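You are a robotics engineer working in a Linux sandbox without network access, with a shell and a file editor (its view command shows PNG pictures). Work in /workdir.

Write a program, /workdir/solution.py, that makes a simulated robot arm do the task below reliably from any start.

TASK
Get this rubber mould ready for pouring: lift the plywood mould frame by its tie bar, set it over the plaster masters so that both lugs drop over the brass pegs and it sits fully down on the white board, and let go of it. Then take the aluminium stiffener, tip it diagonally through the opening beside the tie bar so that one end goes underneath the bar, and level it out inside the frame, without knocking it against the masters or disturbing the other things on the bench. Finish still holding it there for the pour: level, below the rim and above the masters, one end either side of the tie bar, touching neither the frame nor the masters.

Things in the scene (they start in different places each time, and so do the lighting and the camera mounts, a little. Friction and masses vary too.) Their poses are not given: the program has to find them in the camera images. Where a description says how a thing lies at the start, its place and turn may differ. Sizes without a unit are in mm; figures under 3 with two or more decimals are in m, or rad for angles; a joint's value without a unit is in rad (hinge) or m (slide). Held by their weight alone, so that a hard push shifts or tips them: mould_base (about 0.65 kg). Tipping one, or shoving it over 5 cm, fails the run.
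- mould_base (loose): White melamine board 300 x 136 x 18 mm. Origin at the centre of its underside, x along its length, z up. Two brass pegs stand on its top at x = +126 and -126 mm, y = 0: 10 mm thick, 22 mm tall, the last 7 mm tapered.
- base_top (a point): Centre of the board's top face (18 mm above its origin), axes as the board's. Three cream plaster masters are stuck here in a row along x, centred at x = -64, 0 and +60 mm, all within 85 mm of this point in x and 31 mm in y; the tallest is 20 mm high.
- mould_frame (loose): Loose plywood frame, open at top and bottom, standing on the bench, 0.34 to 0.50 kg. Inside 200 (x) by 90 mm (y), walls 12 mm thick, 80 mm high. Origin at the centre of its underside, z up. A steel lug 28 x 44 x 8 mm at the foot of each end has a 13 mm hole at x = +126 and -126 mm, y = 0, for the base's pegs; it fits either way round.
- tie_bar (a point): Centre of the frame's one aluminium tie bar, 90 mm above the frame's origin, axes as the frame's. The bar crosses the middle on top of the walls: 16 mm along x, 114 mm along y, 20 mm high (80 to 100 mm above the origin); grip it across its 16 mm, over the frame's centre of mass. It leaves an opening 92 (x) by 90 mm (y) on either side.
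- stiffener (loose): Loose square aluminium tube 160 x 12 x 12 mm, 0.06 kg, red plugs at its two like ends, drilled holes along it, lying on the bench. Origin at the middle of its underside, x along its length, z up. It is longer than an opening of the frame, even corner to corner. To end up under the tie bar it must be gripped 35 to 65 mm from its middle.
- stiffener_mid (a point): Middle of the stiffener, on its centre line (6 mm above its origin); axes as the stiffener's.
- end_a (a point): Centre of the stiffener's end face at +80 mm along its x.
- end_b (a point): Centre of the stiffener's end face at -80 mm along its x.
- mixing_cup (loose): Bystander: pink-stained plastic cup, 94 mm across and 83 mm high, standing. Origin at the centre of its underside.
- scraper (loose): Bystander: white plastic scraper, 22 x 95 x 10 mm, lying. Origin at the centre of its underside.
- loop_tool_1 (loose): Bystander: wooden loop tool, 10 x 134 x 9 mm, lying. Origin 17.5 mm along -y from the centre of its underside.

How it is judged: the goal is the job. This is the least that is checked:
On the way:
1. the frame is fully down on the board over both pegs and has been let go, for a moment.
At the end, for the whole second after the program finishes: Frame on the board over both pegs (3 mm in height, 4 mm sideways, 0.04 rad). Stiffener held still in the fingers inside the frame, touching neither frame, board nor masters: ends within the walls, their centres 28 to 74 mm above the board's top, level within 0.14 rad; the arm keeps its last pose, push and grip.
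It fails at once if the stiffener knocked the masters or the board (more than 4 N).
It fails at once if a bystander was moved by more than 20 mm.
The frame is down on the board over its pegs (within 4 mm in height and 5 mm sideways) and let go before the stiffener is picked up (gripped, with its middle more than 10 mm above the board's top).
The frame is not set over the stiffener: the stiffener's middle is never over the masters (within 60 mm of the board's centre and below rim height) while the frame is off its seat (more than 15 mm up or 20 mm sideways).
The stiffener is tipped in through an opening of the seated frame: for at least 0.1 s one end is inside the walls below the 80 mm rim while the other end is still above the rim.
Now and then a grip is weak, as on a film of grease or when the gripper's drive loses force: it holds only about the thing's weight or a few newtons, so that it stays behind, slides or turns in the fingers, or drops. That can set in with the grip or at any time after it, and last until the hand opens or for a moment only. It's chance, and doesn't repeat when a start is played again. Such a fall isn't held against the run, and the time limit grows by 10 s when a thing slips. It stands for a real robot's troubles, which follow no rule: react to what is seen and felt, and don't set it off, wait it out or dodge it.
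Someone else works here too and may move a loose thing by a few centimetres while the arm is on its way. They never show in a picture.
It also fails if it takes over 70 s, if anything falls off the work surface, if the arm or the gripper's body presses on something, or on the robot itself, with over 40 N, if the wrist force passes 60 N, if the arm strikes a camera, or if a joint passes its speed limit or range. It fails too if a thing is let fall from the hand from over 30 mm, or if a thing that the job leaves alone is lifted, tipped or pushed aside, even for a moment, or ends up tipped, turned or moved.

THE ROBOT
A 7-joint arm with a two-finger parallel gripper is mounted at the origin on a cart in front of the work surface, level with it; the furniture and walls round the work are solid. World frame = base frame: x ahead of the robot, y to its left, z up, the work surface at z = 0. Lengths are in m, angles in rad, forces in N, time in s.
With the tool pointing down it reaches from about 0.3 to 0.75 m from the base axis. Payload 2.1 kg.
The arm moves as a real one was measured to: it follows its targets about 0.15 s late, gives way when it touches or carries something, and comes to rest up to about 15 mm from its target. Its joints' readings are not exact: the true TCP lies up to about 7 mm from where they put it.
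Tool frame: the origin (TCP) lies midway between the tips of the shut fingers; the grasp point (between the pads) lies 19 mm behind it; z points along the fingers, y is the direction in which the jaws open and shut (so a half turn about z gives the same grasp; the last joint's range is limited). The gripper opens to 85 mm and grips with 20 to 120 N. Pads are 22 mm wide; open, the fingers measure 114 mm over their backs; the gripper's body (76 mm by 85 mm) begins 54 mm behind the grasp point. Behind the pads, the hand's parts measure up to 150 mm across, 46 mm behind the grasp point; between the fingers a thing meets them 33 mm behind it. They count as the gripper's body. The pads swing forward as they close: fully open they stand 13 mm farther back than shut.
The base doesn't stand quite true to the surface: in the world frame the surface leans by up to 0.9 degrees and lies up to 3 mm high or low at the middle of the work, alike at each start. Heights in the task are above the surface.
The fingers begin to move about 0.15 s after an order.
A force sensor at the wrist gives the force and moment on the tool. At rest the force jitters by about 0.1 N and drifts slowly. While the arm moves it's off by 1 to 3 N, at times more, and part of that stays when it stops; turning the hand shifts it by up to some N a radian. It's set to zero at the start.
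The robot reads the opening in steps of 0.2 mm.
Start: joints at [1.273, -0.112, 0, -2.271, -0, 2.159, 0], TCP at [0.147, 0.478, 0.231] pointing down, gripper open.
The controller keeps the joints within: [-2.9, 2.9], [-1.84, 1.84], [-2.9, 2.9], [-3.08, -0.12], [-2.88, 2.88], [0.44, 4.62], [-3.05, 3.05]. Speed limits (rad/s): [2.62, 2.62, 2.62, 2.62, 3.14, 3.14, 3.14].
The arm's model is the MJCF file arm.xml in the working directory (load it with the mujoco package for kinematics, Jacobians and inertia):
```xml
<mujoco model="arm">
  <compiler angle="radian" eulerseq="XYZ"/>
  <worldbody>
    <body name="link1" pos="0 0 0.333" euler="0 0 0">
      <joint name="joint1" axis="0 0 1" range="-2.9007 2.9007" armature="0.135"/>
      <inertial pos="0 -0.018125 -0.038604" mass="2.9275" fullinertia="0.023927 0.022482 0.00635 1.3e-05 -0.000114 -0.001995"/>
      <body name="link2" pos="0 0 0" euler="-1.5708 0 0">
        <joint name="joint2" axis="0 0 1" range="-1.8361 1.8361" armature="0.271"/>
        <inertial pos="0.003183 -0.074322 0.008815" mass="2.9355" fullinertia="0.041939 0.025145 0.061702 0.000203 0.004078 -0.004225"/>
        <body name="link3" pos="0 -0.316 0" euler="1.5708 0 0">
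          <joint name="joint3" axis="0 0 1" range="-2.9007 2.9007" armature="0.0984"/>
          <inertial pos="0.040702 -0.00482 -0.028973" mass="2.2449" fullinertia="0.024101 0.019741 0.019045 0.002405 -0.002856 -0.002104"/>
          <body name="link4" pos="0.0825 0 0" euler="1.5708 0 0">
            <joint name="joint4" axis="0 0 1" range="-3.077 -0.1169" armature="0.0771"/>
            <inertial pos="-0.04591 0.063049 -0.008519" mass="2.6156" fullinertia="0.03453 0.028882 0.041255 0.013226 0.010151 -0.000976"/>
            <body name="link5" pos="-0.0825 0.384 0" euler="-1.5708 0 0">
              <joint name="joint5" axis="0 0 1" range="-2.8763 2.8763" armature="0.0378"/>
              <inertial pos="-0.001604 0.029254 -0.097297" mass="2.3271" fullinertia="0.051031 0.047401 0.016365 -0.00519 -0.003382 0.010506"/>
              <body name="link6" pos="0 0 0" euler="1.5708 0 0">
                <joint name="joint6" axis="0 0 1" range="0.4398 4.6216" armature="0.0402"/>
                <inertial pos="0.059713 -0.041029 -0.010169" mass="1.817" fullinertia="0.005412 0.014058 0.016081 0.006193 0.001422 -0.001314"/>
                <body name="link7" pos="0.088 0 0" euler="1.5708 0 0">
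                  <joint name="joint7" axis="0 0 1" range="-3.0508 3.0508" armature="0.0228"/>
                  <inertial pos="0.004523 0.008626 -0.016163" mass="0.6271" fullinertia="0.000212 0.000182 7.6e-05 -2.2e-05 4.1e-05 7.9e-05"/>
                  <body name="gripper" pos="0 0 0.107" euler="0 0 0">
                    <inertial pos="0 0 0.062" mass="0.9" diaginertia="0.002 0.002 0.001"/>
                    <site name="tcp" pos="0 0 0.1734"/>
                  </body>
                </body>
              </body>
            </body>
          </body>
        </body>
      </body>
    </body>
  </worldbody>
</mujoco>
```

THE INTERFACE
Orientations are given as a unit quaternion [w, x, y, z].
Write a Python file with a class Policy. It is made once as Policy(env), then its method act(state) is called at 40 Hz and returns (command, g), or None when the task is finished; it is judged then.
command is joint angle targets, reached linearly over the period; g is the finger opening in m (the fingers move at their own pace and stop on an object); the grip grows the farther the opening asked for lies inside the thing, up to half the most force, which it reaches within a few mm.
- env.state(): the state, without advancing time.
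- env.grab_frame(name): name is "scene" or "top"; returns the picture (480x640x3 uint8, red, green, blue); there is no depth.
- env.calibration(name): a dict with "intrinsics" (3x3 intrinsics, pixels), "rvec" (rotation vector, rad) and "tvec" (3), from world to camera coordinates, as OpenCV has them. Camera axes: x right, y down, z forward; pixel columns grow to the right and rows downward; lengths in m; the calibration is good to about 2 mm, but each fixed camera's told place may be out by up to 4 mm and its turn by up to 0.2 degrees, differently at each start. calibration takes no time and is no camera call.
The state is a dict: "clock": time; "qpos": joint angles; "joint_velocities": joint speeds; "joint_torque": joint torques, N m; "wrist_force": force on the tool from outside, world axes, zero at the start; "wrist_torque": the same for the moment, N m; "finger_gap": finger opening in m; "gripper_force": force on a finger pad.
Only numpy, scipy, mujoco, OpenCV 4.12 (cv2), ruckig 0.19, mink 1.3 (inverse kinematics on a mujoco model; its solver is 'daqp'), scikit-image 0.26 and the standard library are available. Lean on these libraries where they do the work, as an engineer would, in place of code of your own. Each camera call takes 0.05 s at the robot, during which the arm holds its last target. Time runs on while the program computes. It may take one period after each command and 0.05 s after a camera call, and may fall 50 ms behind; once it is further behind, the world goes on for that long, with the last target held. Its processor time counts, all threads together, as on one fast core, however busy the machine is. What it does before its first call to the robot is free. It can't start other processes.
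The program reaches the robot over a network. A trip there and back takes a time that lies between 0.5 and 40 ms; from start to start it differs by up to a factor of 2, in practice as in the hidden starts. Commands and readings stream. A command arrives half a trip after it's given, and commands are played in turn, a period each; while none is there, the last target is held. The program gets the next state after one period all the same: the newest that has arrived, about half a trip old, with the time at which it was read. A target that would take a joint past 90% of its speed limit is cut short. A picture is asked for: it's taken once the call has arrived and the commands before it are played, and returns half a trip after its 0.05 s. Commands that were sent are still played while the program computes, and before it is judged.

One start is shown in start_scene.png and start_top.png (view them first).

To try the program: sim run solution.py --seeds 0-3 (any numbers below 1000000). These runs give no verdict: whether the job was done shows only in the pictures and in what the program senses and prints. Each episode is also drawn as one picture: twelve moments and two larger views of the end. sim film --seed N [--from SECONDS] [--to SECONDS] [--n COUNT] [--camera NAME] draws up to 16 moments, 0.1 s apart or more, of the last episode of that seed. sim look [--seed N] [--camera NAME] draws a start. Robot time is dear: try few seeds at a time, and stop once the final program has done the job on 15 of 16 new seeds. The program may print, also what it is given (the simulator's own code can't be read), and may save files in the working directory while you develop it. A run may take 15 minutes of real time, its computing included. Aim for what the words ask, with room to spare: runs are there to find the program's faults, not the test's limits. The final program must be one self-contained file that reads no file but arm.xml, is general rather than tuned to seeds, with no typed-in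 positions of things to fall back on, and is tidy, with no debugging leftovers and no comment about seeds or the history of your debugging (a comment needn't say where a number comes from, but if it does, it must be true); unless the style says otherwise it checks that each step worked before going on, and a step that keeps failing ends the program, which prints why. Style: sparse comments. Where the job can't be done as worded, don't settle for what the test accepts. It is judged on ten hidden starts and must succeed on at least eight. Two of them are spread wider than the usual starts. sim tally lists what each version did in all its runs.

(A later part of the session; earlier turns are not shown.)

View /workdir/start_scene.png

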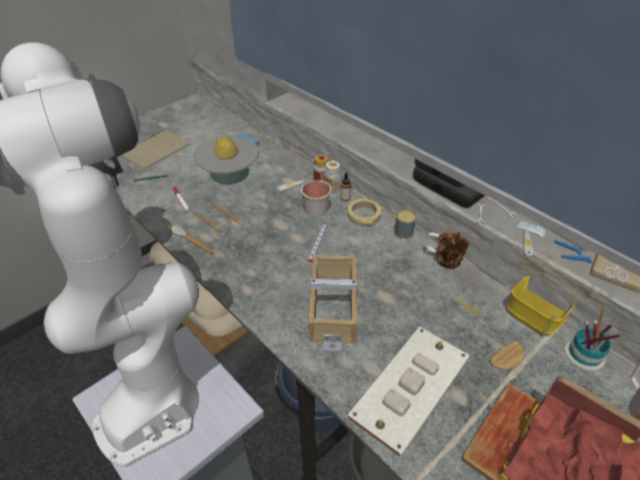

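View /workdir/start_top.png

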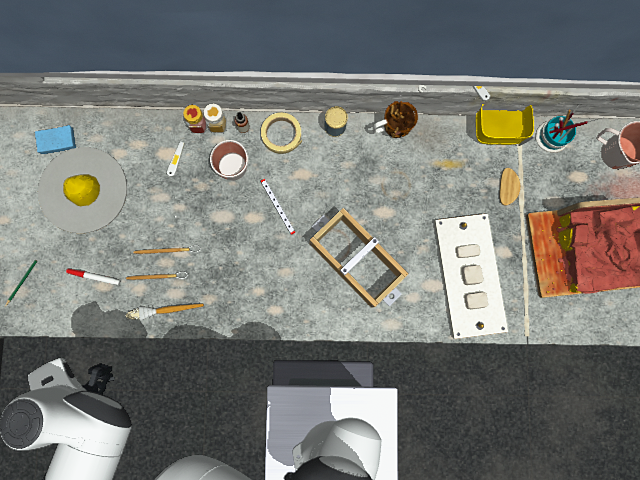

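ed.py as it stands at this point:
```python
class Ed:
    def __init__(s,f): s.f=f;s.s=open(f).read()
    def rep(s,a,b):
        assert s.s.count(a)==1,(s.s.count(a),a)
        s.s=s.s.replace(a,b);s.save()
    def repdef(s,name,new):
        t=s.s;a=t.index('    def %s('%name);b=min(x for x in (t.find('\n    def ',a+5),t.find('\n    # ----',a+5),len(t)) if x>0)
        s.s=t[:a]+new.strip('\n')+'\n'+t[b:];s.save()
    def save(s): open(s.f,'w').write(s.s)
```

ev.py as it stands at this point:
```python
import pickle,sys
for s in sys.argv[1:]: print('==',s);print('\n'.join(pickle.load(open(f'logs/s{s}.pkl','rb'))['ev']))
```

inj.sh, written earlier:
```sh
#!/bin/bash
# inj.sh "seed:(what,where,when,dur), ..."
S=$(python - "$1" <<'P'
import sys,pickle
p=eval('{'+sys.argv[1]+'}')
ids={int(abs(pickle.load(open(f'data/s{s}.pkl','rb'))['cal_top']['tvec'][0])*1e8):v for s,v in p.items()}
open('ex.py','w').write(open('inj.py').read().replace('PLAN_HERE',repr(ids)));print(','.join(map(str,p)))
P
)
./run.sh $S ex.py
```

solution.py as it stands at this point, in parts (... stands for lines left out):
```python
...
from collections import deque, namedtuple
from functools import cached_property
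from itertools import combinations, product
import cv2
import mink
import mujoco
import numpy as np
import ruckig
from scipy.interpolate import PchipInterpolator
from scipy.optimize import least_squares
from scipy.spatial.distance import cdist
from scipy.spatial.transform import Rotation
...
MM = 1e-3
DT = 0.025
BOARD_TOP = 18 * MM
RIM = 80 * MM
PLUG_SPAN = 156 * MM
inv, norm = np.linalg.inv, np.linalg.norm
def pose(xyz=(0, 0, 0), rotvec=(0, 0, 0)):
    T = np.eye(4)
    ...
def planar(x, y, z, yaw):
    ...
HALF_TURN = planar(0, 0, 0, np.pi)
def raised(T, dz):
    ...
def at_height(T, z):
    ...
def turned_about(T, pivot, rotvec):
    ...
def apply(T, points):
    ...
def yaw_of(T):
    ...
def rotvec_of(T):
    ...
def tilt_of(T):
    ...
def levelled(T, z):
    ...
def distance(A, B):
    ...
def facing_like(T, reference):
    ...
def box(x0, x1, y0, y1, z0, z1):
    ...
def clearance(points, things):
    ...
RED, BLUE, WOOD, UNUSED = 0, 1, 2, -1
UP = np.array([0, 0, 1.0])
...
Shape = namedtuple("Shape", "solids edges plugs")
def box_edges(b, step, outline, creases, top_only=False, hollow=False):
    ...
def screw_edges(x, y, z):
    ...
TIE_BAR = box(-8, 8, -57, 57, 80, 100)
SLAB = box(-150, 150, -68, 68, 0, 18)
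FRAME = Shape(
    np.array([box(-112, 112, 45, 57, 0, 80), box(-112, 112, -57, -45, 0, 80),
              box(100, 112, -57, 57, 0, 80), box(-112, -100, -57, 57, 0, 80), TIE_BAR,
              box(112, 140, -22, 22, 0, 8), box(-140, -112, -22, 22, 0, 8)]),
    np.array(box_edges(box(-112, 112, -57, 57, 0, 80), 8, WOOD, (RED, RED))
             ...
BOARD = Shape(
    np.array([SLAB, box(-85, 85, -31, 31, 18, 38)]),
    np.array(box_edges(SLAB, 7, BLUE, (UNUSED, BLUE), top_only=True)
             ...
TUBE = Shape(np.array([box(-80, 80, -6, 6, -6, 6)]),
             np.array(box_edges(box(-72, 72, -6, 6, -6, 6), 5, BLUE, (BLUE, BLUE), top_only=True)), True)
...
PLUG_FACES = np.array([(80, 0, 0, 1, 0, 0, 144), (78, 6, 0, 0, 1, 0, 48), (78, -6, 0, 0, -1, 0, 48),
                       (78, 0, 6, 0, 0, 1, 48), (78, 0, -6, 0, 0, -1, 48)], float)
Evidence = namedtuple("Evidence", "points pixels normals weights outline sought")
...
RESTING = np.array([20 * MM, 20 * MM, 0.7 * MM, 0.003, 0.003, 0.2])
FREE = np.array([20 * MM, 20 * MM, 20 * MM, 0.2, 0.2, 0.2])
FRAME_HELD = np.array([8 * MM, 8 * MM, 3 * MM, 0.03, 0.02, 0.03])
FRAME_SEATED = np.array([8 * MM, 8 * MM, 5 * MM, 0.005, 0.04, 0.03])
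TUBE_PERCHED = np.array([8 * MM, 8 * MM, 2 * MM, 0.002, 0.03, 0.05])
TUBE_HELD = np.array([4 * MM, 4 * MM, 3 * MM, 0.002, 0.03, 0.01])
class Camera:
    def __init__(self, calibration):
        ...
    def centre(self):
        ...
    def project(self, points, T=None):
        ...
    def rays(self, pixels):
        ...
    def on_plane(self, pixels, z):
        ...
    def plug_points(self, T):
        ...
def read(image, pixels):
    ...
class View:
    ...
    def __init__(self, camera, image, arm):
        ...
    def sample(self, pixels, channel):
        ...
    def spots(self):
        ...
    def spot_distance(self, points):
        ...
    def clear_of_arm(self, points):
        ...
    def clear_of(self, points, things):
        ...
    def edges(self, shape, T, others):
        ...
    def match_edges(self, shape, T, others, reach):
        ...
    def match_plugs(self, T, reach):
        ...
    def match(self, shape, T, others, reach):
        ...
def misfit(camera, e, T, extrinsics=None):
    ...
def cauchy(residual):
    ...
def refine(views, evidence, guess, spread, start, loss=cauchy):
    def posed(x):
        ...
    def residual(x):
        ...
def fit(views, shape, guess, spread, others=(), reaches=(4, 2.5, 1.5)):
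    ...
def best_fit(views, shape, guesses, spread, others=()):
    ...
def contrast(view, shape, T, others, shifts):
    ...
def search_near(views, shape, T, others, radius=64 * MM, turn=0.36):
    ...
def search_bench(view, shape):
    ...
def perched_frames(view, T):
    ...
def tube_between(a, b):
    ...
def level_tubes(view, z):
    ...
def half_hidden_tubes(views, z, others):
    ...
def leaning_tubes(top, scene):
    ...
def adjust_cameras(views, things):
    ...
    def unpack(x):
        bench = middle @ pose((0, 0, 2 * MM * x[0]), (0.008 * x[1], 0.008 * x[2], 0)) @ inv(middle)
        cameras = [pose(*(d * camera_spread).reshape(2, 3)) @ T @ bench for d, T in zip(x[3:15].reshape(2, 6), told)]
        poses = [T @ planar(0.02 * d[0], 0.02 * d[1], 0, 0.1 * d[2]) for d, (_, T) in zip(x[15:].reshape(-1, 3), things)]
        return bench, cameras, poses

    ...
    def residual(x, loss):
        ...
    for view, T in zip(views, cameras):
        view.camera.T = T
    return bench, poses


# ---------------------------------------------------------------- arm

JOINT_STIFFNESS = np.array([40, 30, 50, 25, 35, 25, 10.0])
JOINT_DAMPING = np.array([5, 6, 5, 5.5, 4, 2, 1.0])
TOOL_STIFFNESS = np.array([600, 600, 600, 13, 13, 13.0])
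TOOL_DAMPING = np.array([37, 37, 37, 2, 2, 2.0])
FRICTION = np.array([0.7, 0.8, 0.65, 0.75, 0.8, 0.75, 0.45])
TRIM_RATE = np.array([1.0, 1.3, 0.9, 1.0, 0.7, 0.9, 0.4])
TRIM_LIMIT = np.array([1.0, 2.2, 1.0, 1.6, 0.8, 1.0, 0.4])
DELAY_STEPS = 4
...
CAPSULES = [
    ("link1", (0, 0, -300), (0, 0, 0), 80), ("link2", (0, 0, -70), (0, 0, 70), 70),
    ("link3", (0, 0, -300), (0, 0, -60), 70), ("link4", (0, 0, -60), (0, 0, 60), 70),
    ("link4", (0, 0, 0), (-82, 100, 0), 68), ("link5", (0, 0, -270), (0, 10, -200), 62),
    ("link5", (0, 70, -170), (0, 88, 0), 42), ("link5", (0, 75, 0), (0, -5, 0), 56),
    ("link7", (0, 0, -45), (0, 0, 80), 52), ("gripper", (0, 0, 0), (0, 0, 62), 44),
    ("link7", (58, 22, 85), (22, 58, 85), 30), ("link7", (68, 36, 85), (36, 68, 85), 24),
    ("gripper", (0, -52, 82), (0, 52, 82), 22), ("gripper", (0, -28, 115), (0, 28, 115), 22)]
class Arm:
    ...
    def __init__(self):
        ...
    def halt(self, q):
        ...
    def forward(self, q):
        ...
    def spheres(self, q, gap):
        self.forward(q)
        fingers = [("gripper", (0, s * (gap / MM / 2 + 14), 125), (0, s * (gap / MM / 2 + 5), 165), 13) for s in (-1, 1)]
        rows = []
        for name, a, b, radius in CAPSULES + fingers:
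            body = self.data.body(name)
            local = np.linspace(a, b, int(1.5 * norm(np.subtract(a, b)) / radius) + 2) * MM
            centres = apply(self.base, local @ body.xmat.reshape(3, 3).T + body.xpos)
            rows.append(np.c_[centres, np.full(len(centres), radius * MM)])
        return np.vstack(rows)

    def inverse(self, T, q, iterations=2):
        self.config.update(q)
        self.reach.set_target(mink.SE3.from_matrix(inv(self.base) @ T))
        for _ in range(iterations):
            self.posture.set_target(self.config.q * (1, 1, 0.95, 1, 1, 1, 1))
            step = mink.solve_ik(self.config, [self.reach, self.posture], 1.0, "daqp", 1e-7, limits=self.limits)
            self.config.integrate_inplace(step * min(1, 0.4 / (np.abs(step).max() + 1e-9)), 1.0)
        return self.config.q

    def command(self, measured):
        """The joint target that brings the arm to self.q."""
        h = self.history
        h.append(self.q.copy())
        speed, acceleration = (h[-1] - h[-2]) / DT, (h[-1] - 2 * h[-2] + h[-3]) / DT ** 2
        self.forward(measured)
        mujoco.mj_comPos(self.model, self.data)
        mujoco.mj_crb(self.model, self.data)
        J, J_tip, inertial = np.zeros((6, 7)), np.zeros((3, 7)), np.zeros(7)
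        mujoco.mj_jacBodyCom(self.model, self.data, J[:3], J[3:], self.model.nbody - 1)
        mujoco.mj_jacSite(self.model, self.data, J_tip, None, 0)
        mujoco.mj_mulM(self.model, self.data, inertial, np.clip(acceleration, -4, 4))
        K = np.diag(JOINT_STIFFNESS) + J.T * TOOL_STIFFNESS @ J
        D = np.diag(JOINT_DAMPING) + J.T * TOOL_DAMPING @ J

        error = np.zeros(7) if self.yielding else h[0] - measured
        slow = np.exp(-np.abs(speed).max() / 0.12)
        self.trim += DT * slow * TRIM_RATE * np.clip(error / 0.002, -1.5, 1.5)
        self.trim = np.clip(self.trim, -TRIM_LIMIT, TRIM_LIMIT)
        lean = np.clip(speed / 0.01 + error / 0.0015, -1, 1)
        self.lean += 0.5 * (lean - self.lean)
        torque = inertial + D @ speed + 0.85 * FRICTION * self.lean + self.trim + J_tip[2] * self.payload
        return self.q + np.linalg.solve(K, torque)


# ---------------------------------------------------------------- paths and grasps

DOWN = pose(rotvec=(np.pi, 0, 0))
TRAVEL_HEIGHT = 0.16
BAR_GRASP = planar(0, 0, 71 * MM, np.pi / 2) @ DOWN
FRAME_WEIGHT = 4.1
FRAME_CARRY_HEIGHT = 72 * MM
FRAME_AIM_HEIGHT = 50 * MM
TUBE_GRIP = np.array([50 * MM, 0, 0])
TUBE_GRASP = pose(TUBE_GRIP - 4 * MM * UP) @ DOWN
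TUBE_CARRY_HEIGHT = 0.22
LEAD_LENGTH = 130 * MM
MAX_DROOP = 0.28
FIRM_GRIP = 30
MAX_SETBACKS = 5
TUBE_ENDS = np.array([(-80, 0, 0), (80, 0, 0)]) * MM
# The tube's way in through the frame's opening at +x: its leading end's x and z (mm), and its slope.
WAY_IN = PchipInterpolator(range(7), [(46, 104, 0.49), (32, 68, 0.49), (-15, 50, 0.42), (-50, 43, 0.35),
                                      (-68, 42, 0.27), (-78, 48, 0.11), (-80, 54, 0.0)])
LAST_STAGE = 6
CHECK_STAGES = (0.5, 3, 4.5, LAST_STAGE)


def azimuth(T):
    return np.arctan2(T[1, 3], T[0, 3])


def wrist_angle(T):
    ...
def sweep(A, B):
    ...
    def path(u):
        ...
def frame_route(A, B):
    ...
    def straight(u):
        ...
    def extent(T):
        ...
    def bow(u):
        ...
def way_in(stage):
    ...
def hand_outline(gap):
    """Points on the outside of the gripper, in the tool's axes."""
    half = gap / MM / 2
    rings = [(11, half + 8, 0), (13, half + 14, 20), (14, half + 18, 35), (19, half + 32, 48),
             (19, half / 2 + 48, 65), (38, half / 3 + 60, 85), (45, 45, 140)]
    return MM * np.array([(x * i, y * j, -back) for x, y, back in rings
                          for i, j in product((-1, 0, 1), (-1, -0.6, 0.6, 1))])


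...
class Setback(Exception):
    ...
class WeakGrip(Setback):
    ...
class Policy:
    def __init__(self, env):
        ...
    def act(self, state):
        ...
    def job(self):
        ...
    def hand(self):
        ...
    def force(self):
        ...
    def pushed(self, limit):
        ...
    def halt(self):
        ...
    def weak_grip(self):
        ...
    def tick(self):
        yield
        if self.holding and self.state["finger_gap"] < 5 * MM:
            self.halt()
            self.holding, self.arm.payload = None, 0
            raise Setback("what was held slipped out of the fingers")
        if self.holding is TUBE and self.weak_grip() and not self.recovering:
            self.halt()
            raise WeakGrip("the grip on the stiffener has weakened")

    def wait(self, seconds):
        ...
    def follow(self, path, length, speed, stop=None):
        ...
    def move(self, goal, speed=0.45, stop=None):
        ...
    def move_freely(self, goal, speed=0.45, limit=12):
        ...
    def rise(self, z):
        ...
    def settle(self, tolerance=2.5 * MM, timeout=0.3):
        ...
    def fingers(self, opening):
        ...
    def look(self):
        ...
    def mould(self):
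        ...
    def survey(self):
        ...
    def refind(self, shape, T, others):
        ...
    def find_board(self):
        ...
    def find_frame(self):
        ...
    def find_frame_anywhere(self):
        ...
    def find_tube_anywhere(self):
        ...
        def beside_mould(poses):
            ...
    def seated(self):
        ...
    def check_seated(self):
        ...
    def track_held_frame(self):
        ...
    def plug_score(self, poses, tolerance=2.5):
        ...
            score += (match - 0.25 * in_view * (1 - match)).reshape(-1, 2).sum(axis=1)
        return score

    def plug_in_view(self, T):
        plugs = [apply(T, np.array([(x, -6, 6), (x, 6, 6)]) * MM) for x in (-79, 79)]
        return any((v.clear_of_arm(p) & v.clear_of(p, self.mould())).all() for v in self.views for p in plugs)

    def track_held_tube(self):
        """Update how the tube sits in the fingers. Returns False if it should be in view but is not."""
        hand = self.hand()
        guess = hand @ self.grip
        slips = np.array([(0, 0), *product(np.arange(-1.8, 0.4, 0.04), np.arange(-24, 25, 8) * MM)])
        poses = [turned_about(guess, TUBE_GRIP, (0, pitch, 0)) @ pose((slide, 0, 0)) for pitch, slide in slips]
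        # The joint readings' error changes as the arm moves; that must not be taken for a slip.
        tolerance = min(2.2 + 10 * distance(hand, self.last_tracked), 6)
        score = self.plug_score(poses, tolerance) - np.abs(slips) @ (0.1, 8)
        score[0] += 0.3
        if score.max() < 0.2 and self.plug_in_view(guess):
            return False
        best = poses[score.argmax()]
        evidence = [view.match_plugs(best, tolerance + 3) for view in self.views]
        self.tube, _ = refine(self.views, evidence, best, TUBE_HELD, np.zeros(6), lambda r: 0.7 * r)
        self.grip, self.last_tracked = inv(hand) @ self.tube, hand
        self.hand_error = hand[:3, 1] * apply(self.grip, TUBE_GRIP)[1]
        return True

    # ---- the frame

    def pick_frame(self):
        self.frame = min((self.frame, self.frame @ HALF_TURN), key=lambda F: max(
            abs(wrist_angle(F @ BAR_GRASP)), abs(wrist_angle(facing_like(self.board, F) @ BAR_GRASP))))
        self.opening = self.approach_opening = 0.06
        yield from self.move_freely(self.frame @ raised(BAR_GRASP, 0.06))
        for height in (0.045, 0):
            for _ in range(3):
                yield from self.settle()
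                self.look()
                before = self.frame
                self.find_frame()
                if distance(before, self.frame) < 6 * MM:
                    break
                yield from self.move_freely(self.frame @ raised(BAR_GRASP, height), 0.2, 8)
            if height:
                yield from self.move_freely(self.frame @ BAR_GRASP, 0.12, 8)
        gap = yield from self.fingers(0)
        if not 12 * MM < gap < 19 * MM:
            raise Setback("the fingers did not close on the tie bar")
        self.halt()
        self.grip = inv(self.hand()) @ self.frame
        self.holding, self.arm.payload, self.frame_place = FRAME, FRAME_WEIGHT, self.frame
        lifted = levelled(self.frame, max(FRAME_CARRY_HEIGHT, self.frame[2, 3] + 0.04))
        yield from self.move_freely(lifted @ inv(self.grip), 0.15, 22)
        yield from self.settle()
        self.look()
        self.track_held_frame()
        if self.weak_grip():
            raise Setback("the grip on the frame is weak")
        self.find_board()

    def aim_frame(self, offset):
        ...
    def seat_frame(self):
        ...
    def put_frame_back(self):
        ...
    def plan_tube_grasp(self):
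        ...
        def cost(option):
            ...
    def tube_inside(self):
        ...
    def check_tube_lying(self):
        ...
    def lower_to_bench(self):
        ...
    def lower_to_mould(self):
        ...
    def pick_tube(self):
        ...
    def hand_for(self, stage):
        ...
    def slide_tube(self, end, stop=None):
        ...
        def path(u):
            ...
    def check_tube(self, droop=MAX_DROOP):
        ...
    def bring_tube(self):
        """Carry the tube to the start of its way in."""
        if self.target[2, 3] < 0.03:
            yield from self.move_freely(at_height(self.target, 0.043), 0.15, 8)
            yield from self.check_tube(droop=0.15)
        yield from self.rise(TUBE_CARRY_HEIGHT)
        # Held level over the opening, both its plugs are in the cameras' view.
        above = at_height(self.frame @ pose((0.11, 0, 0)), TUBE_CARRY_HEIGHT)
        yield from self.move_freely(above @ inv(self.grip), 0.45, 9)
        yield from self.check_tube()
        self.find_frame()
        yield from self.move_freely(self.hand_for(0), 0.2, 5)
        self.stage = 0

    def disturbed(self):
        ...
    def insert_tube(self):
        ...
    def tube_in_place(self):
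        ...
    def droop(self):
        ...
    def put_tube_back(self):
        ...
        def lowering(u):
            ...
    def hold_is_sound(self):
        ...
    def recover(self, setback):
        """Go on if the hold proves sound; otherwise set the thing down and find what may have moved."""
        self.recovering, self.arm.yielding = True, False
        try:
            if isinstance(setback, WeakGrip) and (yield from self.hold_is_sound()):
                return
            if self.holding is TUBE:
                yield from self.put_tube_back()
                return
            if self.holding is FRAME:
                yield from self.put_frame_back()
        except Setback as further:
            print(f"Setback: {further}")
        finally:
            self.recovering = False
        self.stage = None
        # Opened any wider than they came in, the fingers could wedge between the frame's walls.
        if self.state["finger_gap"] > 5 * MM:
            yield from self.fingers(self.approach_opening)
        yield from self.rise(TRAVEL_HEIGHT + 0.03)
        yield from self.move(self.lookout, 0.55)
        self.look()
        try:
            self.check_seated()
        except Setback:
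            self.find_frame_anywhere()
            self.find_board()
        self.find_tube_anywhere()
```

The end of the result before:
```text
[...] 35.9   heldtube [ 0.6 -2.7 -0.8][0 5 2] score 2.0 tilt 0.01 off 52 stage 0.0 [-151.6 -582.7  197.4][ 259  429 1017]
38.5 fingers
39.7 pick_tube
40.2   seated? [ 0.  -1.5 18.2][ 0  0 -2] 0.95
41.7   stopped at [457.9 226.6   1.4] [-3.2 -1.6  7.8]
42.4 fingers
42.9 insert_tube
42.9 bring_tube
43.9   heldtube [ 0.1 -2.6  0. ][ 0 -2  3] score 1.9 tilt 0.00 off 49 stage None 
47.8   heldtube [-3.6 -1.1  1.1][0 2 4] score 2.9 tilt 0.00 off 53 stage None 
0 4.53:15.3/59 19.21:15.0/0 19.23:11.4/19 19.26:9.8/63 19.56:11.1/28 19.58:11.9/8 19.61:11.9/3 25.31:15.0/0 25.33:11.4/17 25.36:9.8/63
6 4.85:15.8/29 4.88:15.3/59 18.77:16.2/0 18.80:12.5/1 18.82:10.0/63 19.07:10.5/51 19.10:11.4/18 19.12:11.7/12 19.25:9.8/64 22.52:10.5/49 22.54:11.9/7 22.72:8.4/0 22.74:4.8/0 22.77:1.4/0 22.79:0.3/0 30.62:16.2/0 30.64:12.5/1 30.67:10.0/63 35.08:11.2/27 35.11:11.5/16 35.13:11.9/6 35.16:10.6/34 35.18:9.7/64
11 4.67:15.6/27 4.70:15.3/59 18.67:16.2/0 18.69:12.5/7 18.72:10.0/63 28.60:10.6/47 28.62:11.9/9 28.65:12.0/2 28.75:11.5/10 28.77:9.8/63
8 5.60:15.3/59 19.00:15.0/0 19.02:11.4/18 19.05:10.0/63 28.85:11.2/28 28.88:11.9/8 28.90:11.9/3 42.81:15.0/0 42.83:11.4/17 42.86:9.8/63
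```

```bash
cd /workdir; python - <<'E'
from ed import Ed
e=Ed('p3_task.py')
e.rep("(-50, 43, 0.35),","(-50, 45, 0.335),");e.rep("(-68, 42, 0.27), (-78, 48, 0.11)","(-68, 45, 0.255), (-78, 50, 0.11)")
e.rep("LAST_STAGE = 6\n","LOWEST_STAGE, LAST_STAGE = 4, 6\n")
e.rep("MAX_SETBACKS = 5","MAX_SETBACKS = 6")
e.rep('''    def track_held_tube(self):''','''    def lead_plug_seen(self):
        return any(v.spot_distance(apply(self.tube, v.camera.plug_points(self.tube)))[1] < 3 for v in self.views)

    def track_held_tube(self):''')
e.rep('''(yield from self.hold_is_sound()):
                return
''','''(yield from self.hold_is_sound()):
                # With its leading end out of sight, the tube may have sunk towards the masters.
                if self.stage is not None and self.stage < LOWEST_STAGE and not self.lead_plug_seen():
                    yield from self.slide_tube(0)
                    self.stage = None
                return
''')
e.rep("# Held level over the opening, both its plugs are in the cameras' view.","# It is checked level, since the tilted hand tends to hide its leading plug.")
e.rep('''        for height in (0.045, 0):
            for _ in range(3):
                yield from self.settle()
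                self.look()
                before = self.frame
                self.find_frame()
                if distance(before, self.frame) < 6 * MM:
                    break
                yield from self.move_freely(self.frame @ raised(BAR_GRASP, height), 0.2, 8)
            if height:
                yield from self.move_freely(self.frame @ BAR_GRASP, 0.12, 8)
''','''        yield from self.centre_on_bar(0.045)
        yield from self.move_freely(self.frame @ BAR_GRASP, 0.12, 8)
        yield from self.centre_on_bar(0)
''')
e.rep('''    def pick_frame(self):''','''    def centre_on_bar(self, height):
        for _ in range(3):
            yield from self.settle()
            self.look()
            before = self.frame
            self.find_frame()
            if distance(before, self.frame) < 6 * MM:
                return
            yield from self.move_freely(self.frame @ raised(BAR_GRASP, height), 0.2, 8)
        raise Setback("the frame keeps moving")

    def pick_frame(self):''')
e.rep("        self.holding, self.arm.payload = None, 0\n            raise Setback(\"what was held slipped out of the fingers\")","        name = \"frame\" if self.holding is FRAME else \"stiffener\"\n            self.holding, self.arm.payload = None, 0\n            raise Setback(f\"the {name} slipped out of the fingers\")")
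e=Ed('p2_arm.py')
e.rep('''        fingers = [("gripper", (0, s * (gap / MM / 2 + 14), 125), (0, s * (gap / MM / 2 + 5), 165), 13) for s in (-1, 1)]
''','''        half = gap / MM / 2
        fingers = [("gripper", (0, s * (half + 14), 125), (0, s * (half + 5), 165), 13) for s in (-1, 1)]
''')
e.rep("    def inverse(self, T, q, iterations=2):","    def inverse(self, T, q):");e.rep("range(iterations)","range(2)")
e.rep("JOINT_STIFFNESS =","# An approximate model of the arm's own impedance controller and joint friction.\nJOINT_STIFFNESS =")
e=Ed('p1_vision.py')
e.rep('''        poses = [T @ planar(0.02 * d[0], 0.02 * d[1], 0, 0.1 * d[2]) for d, (_, T) in zip(x[15:].reshape(-1, 3), things)]''','''        poses = [T @ planar(0.02 * dx, 0.02 * dy, 0, 0.1 * turn)
                 for (dx, dy, turn), (_, T) in zip(x[15:].reshape(-1, 3), things)]''')
E
./inj.sh "11:(.01205,'stage',3.45,.13)" | grep -v -e drawn -e printed -e ID; python ev.py 11 | grep -A16 INJ | cut -c1-150;  awk 'length>120' solution.py; wc -l solution.py; python - <<'E'
import re
s=open('solution.py').read()
for n in set(re.findall(r'def (\w+)',s)+re.findall(r'(?m)^([A-Z_]+) =',s)):
    if len(re.findall(r'\b'+n+r'\b',s))<2: print('unused',n)
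E
```

```text
seed 11: ran (42.83 s, 0.17 s of it while the program computed)
  peaks (forces smoothed over 0.04 s; joint_speed as a share of its limit): {'wrist_N': 13.33, 'joint_speed': 0.45}
    INJECT (0.01205, 'stage', 3.45, 0.13) 28.2
    Setback: the grip on the stiffener has weakened
    Done: the frame is seated and the stiffener is held level inside it.
    END t 41.5 ends [-78.1   1.9  52.6  81.9   1.6  53.2] gap 0.009828 frame/board [-1.5  0.1 19. ][ 0  1 -6] near
1 run
28.2 INJECT
28.4   stopped at [ 529.6 -235.1   99.9] [-0.3  0.3 -0.4]
28.4 recover
28.8   heldtube [-1.   0.1  0.6][ 0 -5  0] score 1.0 tilt 0.00 off 51 stage 3.4665504942461896 [-3.2 -0.4 -0.5][-2 12 -2]
31.7 insert_tube
31.7 bring_tube
33.8   heldtube [ 0.8 -0.2 -8.8][   0 -157    5] score 2.8 tilt 0.15 off 51 stage None 
33.8   frame [0.1 0.5 0.4][2 1 0] 0.94
35.7   heldtube [ 0.1 -0.8 -0.5][0 1 6] score 2.7 tilt 0.15 off 51 stage 0.5 [ 1.4 -1.  -0.5][0 0 5]
35.7   frame [-0.1 -0.3 -0.3][-1  0 -1] 0.92
38.1   heldtube [ 1.3 -0.7 -1.2][0 6 2] score 3.8 tilt 0.15 off 49 stage 3.0 [-1.1 -0.6 -0.9][ 1 11  2]
39.7   heldtube [-0.4  1.7  0.6][ 0 -5  1] score 2.9 tilt 0.15 off 50 stage 4.5 [ 0.3  1.4 -0.4][-2 -6  2]
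41.2   heldtube [0.5 2.  0.3][ 0 -3  1] score 2.9 tilt 0.15 off 49 stage 6.0 [ 1.9  2.  -1. ][-1 -4 -1]
41.2   frame [-0.   0.2  0.1][1 0 1] 0.89
1249 solution.py
unused act
```

```bash
cd /workdir; md5sum solution.py; sim run solution.py --seeds 2000-2007 | tee f1.txt | grep -v printed
```

```text
ae31e164af02dec491aa6f5e451c4bfa  solution.py
seed 2000: ran (32.99 s, 0.81 s of it while the program computed)
  peaks (forces smoothed over 0.04 s; joint_speed as a share of its limit): {'wrist_N': 15.36, 'joint_speed': 0.38}; upsets: ['mould_frame was moved 18 mm at 2.0 s']
    Done: the frame is seated and the stiffener is held level inside it.
seed 2001: ran (40.47 s, 0.78 s of it while the program computed)
  peaks (forces smoothed over 0.04 s; joint_speed as a share of its limit): {'wrist_N': 10.64, 'joint_speed': 0.43}
    Setback: the frame slipped out of the fingers
    Done: the frame is seated and the stiffener is held level inside it.
seed 2002: ran (33.19 s, 0.16 s of it while the program computed)
  peaks (forces smoothed over 0.04 s; joint_speed as a share of its limit): {'wrist_N': 11.36, 'joint_speed': 0.52}
    Done: the frame is seated and the stiffener is held level inside it.
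seed 2003: ran (33.79 s, 0.64 s of it while the program computed)
  peaks (forces smoothed over 0.04 s; joint_speed as a share of its limit): {'wrist_N': 10.6, 'joint_speed': 0.51}
    Done: the frame is seated and the stiffener is held level inside it.
seed 2004: ran (32.86 s, 0.27 s of it while the program computed)
  peaks (forces smoothed over 0.04 s; joint_speed as a share of its limit): {'wrist_N': 12.2, 'joint_speed': 0.48}; upsets: ['mould_frame was moved 35 mm at 2.5 s']
    Done: the frame is seated and the stiffener is held level inside it.
seed 2005: ran (34.62 s, 0.26 s of it while the program computed)
  peaks (forces smoothed over 0.04 s; joint_speed as a share of its limit): {'wrist_N': 14.78, 'joint_speed': 0.48}; upsets: ['mould_frame was moved 27 mm at 2.1 s']
    Done: the frame is seated and the stiffener is held level inside it.
seed 2006: ran (33.25 s, 0.78 s of it while the program computed)
  peaks (forces smoothed over 0.04 s; joint_speed as a share of its limit): {'wrist_N': 10.18, 'joint_speed': 0.36}; upsets: ['mould_frame was moved 24 mm at 1.8 s']
    Done: the frame is seated and the stiffener is held level inside it.
seed 2007: ran (35.95 s, 0.53 s of it while the program computed)
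  peaks (forces smoothed over 0.04 s; joint_speed as a share of its limit): {'wrist_N': 14.27, 'joint_speed': 0.59}; upsets: ['mould_frame was moved 34 mm at 2.5 s']
    Done: the frame is seated and the stiffener is held level inside it.
seed 2000 drawn, picture: /workdir/pics/film_64_2000.png
seed 2001 drawn, picture: /workdir/pics/film_64_2001.png
seed 2002 drawn, picture: /workdir/pics/film_64_2002.png
seed 2003 drawn, picture: /workdir/pics/film_64_2003.png
seed 2004 drawn, picture: /workdir/pics/film_64_2004.png
seed 2005 drawn, picture: /workdir/pics/film_64_2005.png
seed 2006 drawn, picture: /workdir/pics/film_64_2006.png
seed 2007 drawn, picture: /workdir/pics/film_64_2007.png
8 run
```

```bash
cd /workdir; sim run solution.py --seeds 2008-2015 | tee f2.txt | grep -v -e printed -e drawn; sim tally | tail -8; python - <<'E'
import cv2,glob,numpy as np
for k,r in enumerate((range(2000,2008),range(2008,2016))):
    t=[]
    for s in r:
        im=cv2.imread(glob.glob(f'pics/film_*_{s}.png')[0])
        a=cv2.resize(im[675+90:675+300,240:520],None,fx=1.7,fy=1.7,interpolation=cv2.INTER_CUBIC);b=cv2.resize(im[675+170:675+400,600+200:600+480],None,fx=1.7,fy=1.7,interpolation=cv2.INTER_CUBIC)
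        c=np.vstack([a,b]);cv2.putText(c,str(s),(5,20),0,.7,(0,255,255),2);t.append(c)
    cv2.imwrite(f'end{k}.png',np.vstack([np.hstack(t[:4]),np.hstack(t[4:])]))
E
```

View /workdir/end0.png

View /workdir/end1.png

```text
seed 2008: ran (32.36 s, 0.16 s of it while the program computed)
  peaks (forces smoothed over 0.04 s; joint_speed as a share of its limit): {'wrist_N': 9.93, 'joint_speed': 0.47}
    Done: the frame is seated and the stiffener is held level inside it.
seed 2009: ran (34.24 s, 0.42 s of it while the program computed)
  peaks (forces smoothed over 0.04 s; joint_speed as a share of its limit): {'wrist_N': 13.86, 'joint_speed': 0.6}; upsets: ['mould_frame was moved 31 mm at 1.9 s']
    Done: the frame is seated and the stiffener is held level inside it.
seed 2010: ran (33.16 s, 0.75 s of it while the program computed)
  peaks (forces smoothed over 0.04 s; joint_speed as a share of its limit): {'wrist_N': 13.52, 'joint_speed': 0.53}
    Done: the frame is seated and the stiffener is held level inside it.
seed 2011: ran (33.23 s, 0.4 s of it while the program computed)
  peaks (forces smoothed over 0.04 s; joint_speed as a share of its limit): {'wrist_N': 10.54, 'joint_speed': 0.5}; upsets: ['mould_frame was moved 30 mm at 2.8 s']
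    Done: the frame is seated and the stiffener is held level inside it.
seed 2012: ran (32.72 s, 0.13 s of it while the program computed)
  peaks (forces smoothed over 0.04 s; joint_speed as a share of its limit): {'wrist_N': 10.32, 'joint_speed': 0.44}
    Done: the frame is seated and the stiffener is held level inside it.
seed 2013: ran (32.87 s, 0.42 s of it while the program computed)
  peaks (forces smoothed over 0.04 s; joint_speed as a share of its limit): {'wrist_N': 13.49, 'joint_speed': 0.42}; upsets: ['mould_frame was moved 24 mm at 2.1 s']
    Done: the frame is seated and the stiffener is held level inside it.
seed 2014: ran (34.39 s, 0.72 s of it while the program computed)
  peaks (forces smoothed over 0.04 s; joint_speed as a share of its limit): {'wrist_N': 9.58, 'joint_speed': 0.52}; upsets: ['mould_frame was moved 28 mm at 1.8 s']
    Done: the frame is seated and the stiffener is held level inside it.
seed 2015: ran (34.33 s, 0.64 s of it while the program computed)
  peaks (forces smoothed over 0.04 s; joint_speed as a share of its limit): {'wrist_N': 9.34, 'joint_speed': 0.45}; upsets: ['mould_frame was moved 31 mm at 2.5 s']
    Done: the frame is seated and the stiffener is held level inside it.
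8 run
version 7, dev.py: 4 runs, on seeds 0-1,4-5; peak wrist force 52 N, highest fall 25 mm, largest shift of a thing to be left alone 0 mm
version 8, dev.py: 4 runs, on seeds 5-8; peak wrist force 17 N, highest fall 138 mm, largest shift of a thing to be left alone 0 mm
version 9, dev.py: 4 runs, on seeds 2-3,9-10; peak wrist force 15 N, highest fall 8 mm, largest shift of a thing to be left alone 0 mm
version 10, dev.py: 8 runs, on seeds 100-107; peak wrist force 16 N, highest fall 0 mm, largest shift of a thing to be left alone 0 mm
version 11, dev.py: 4 runs, on seeds 0-1,4,11; peak wrist force 15 N, highest fall 14 mm, largest shift of a thing to be left alone 0 mm
version 12, dev.py: 4 runs, on seeds 0,6,8,11; peak wrist force 17 N, highest fall 154 mm, largest shift of a thing to be left alone 0 mm
version 13, dev.py: 1 runs, on seeds 11; peak wrist force 13 N, highest fall 0 mm, largest shift of a thing to be left alone 0 mm
version 14, solution.py as it stands: 16 runs, on seeds 2000-2015; peak wrist force 15 N, highest fall 0 mm, largest shift of a thing to be left alone 0 mm
```

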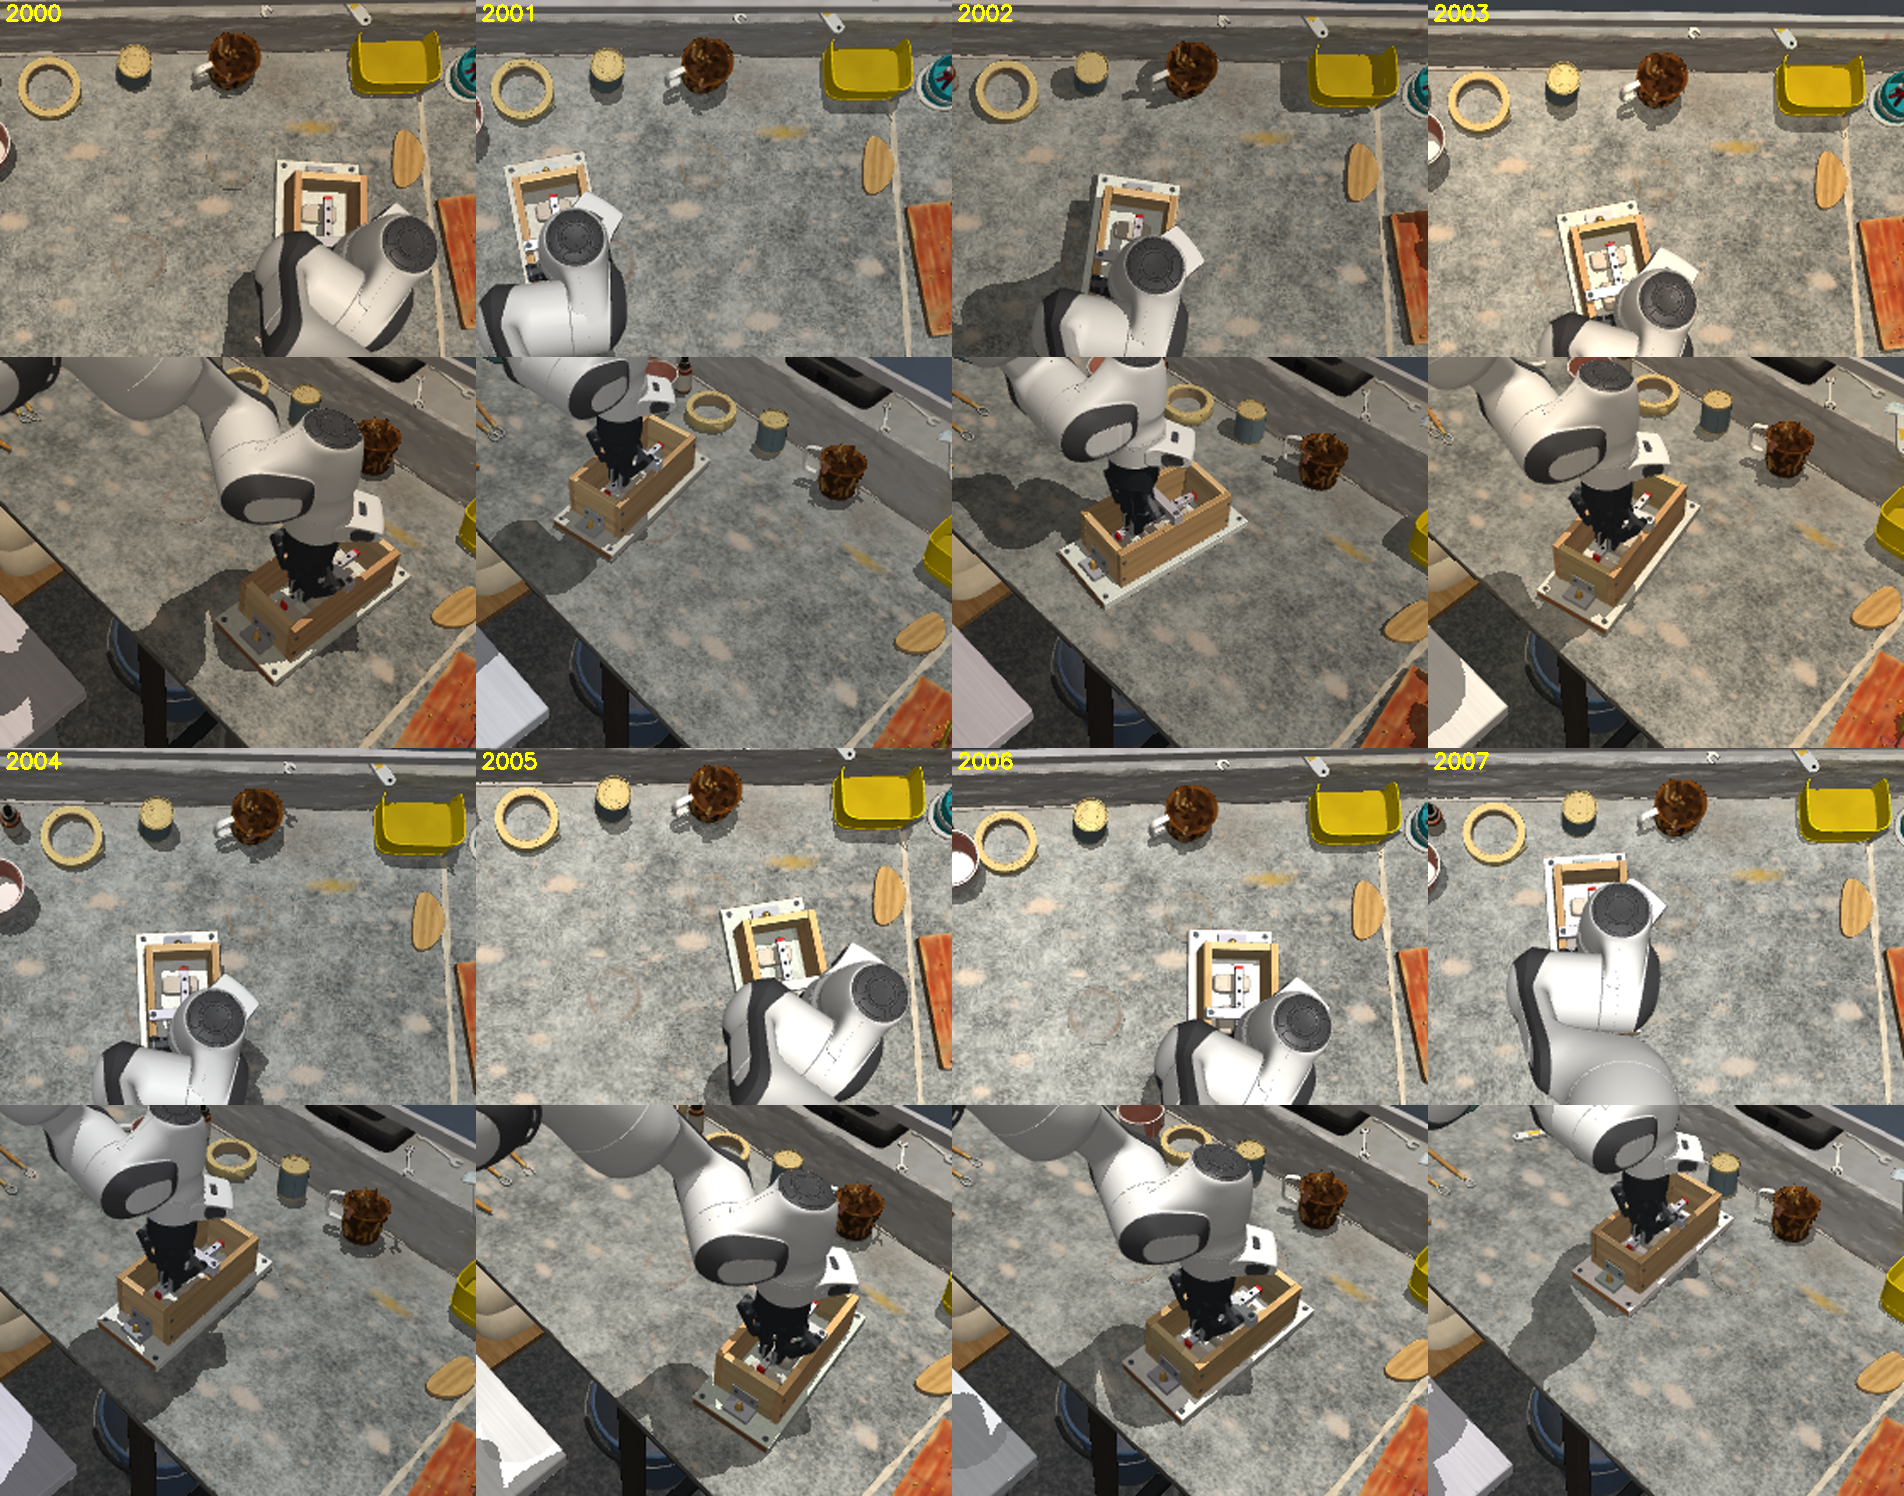

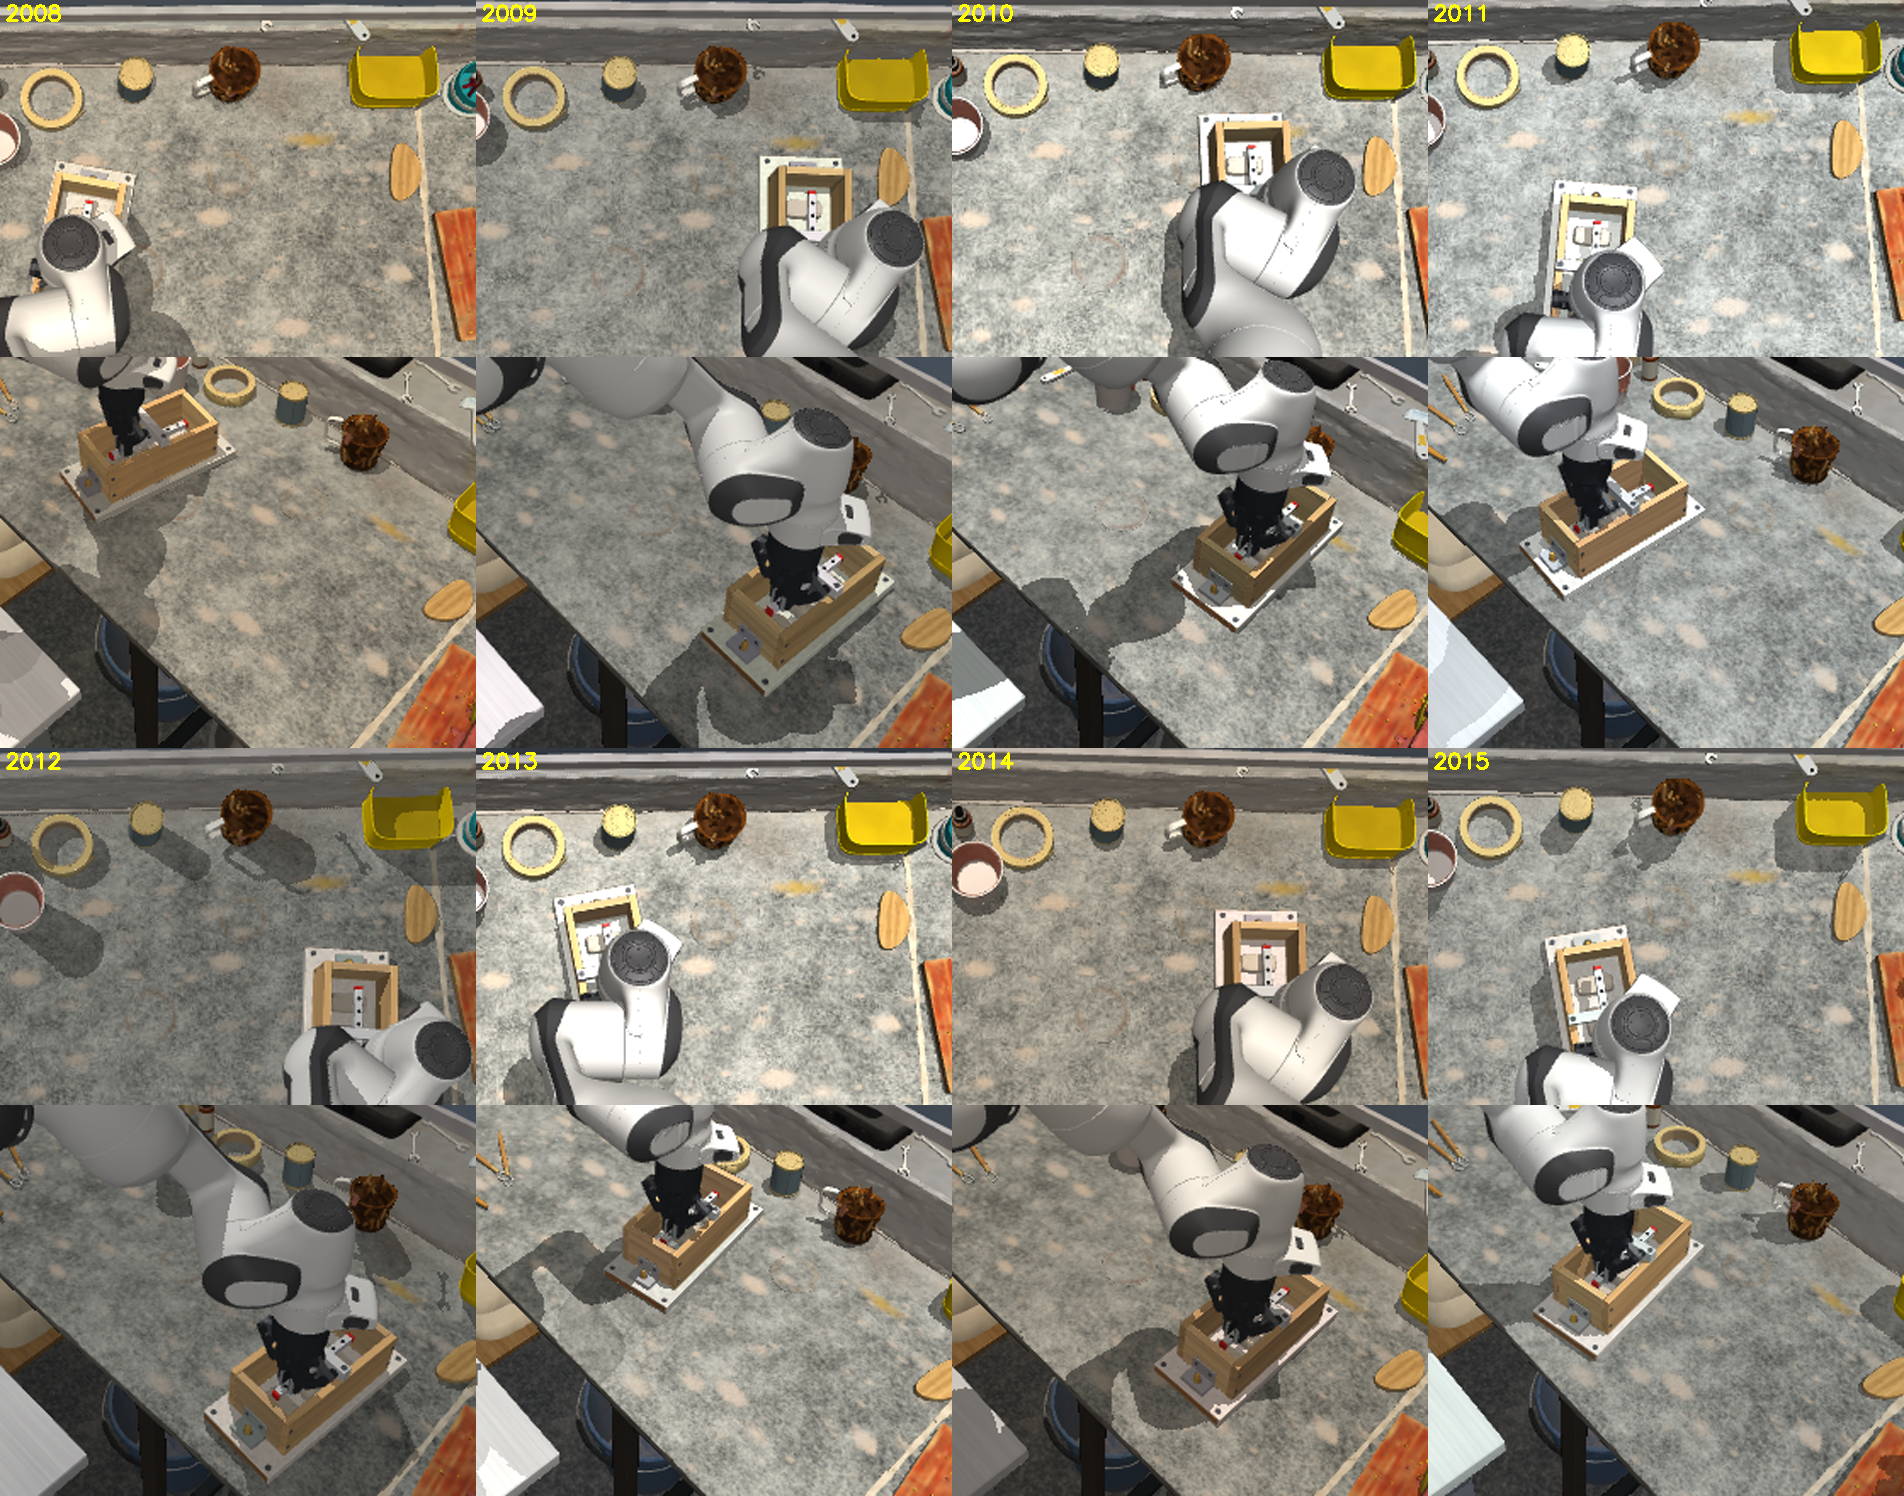

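```bash
cd /workdir; mkdir -p dev; for f in *; do case $f in solution.py|arm.xml|start_*.png|pics|dev) ;; *) mv $f dev/;; esac; done; ls; md5sum solution.py; grep -n -i -e seed -e pickle -e 'open(' -e debug solution.py; sim tally | tail -1
```

```text
arm.xml
dev
pics
solution.py
start_scene.png
start_top.png
ae31e164af02dec491aa6f5e451c4bfa  solution.py
version 14, solution.py as it stands: 16 runs, on seeds 2000-2015; peak wrist force 15 N, highest fall 0 mm, largest shift of a thing to be left alone 0 mm
```

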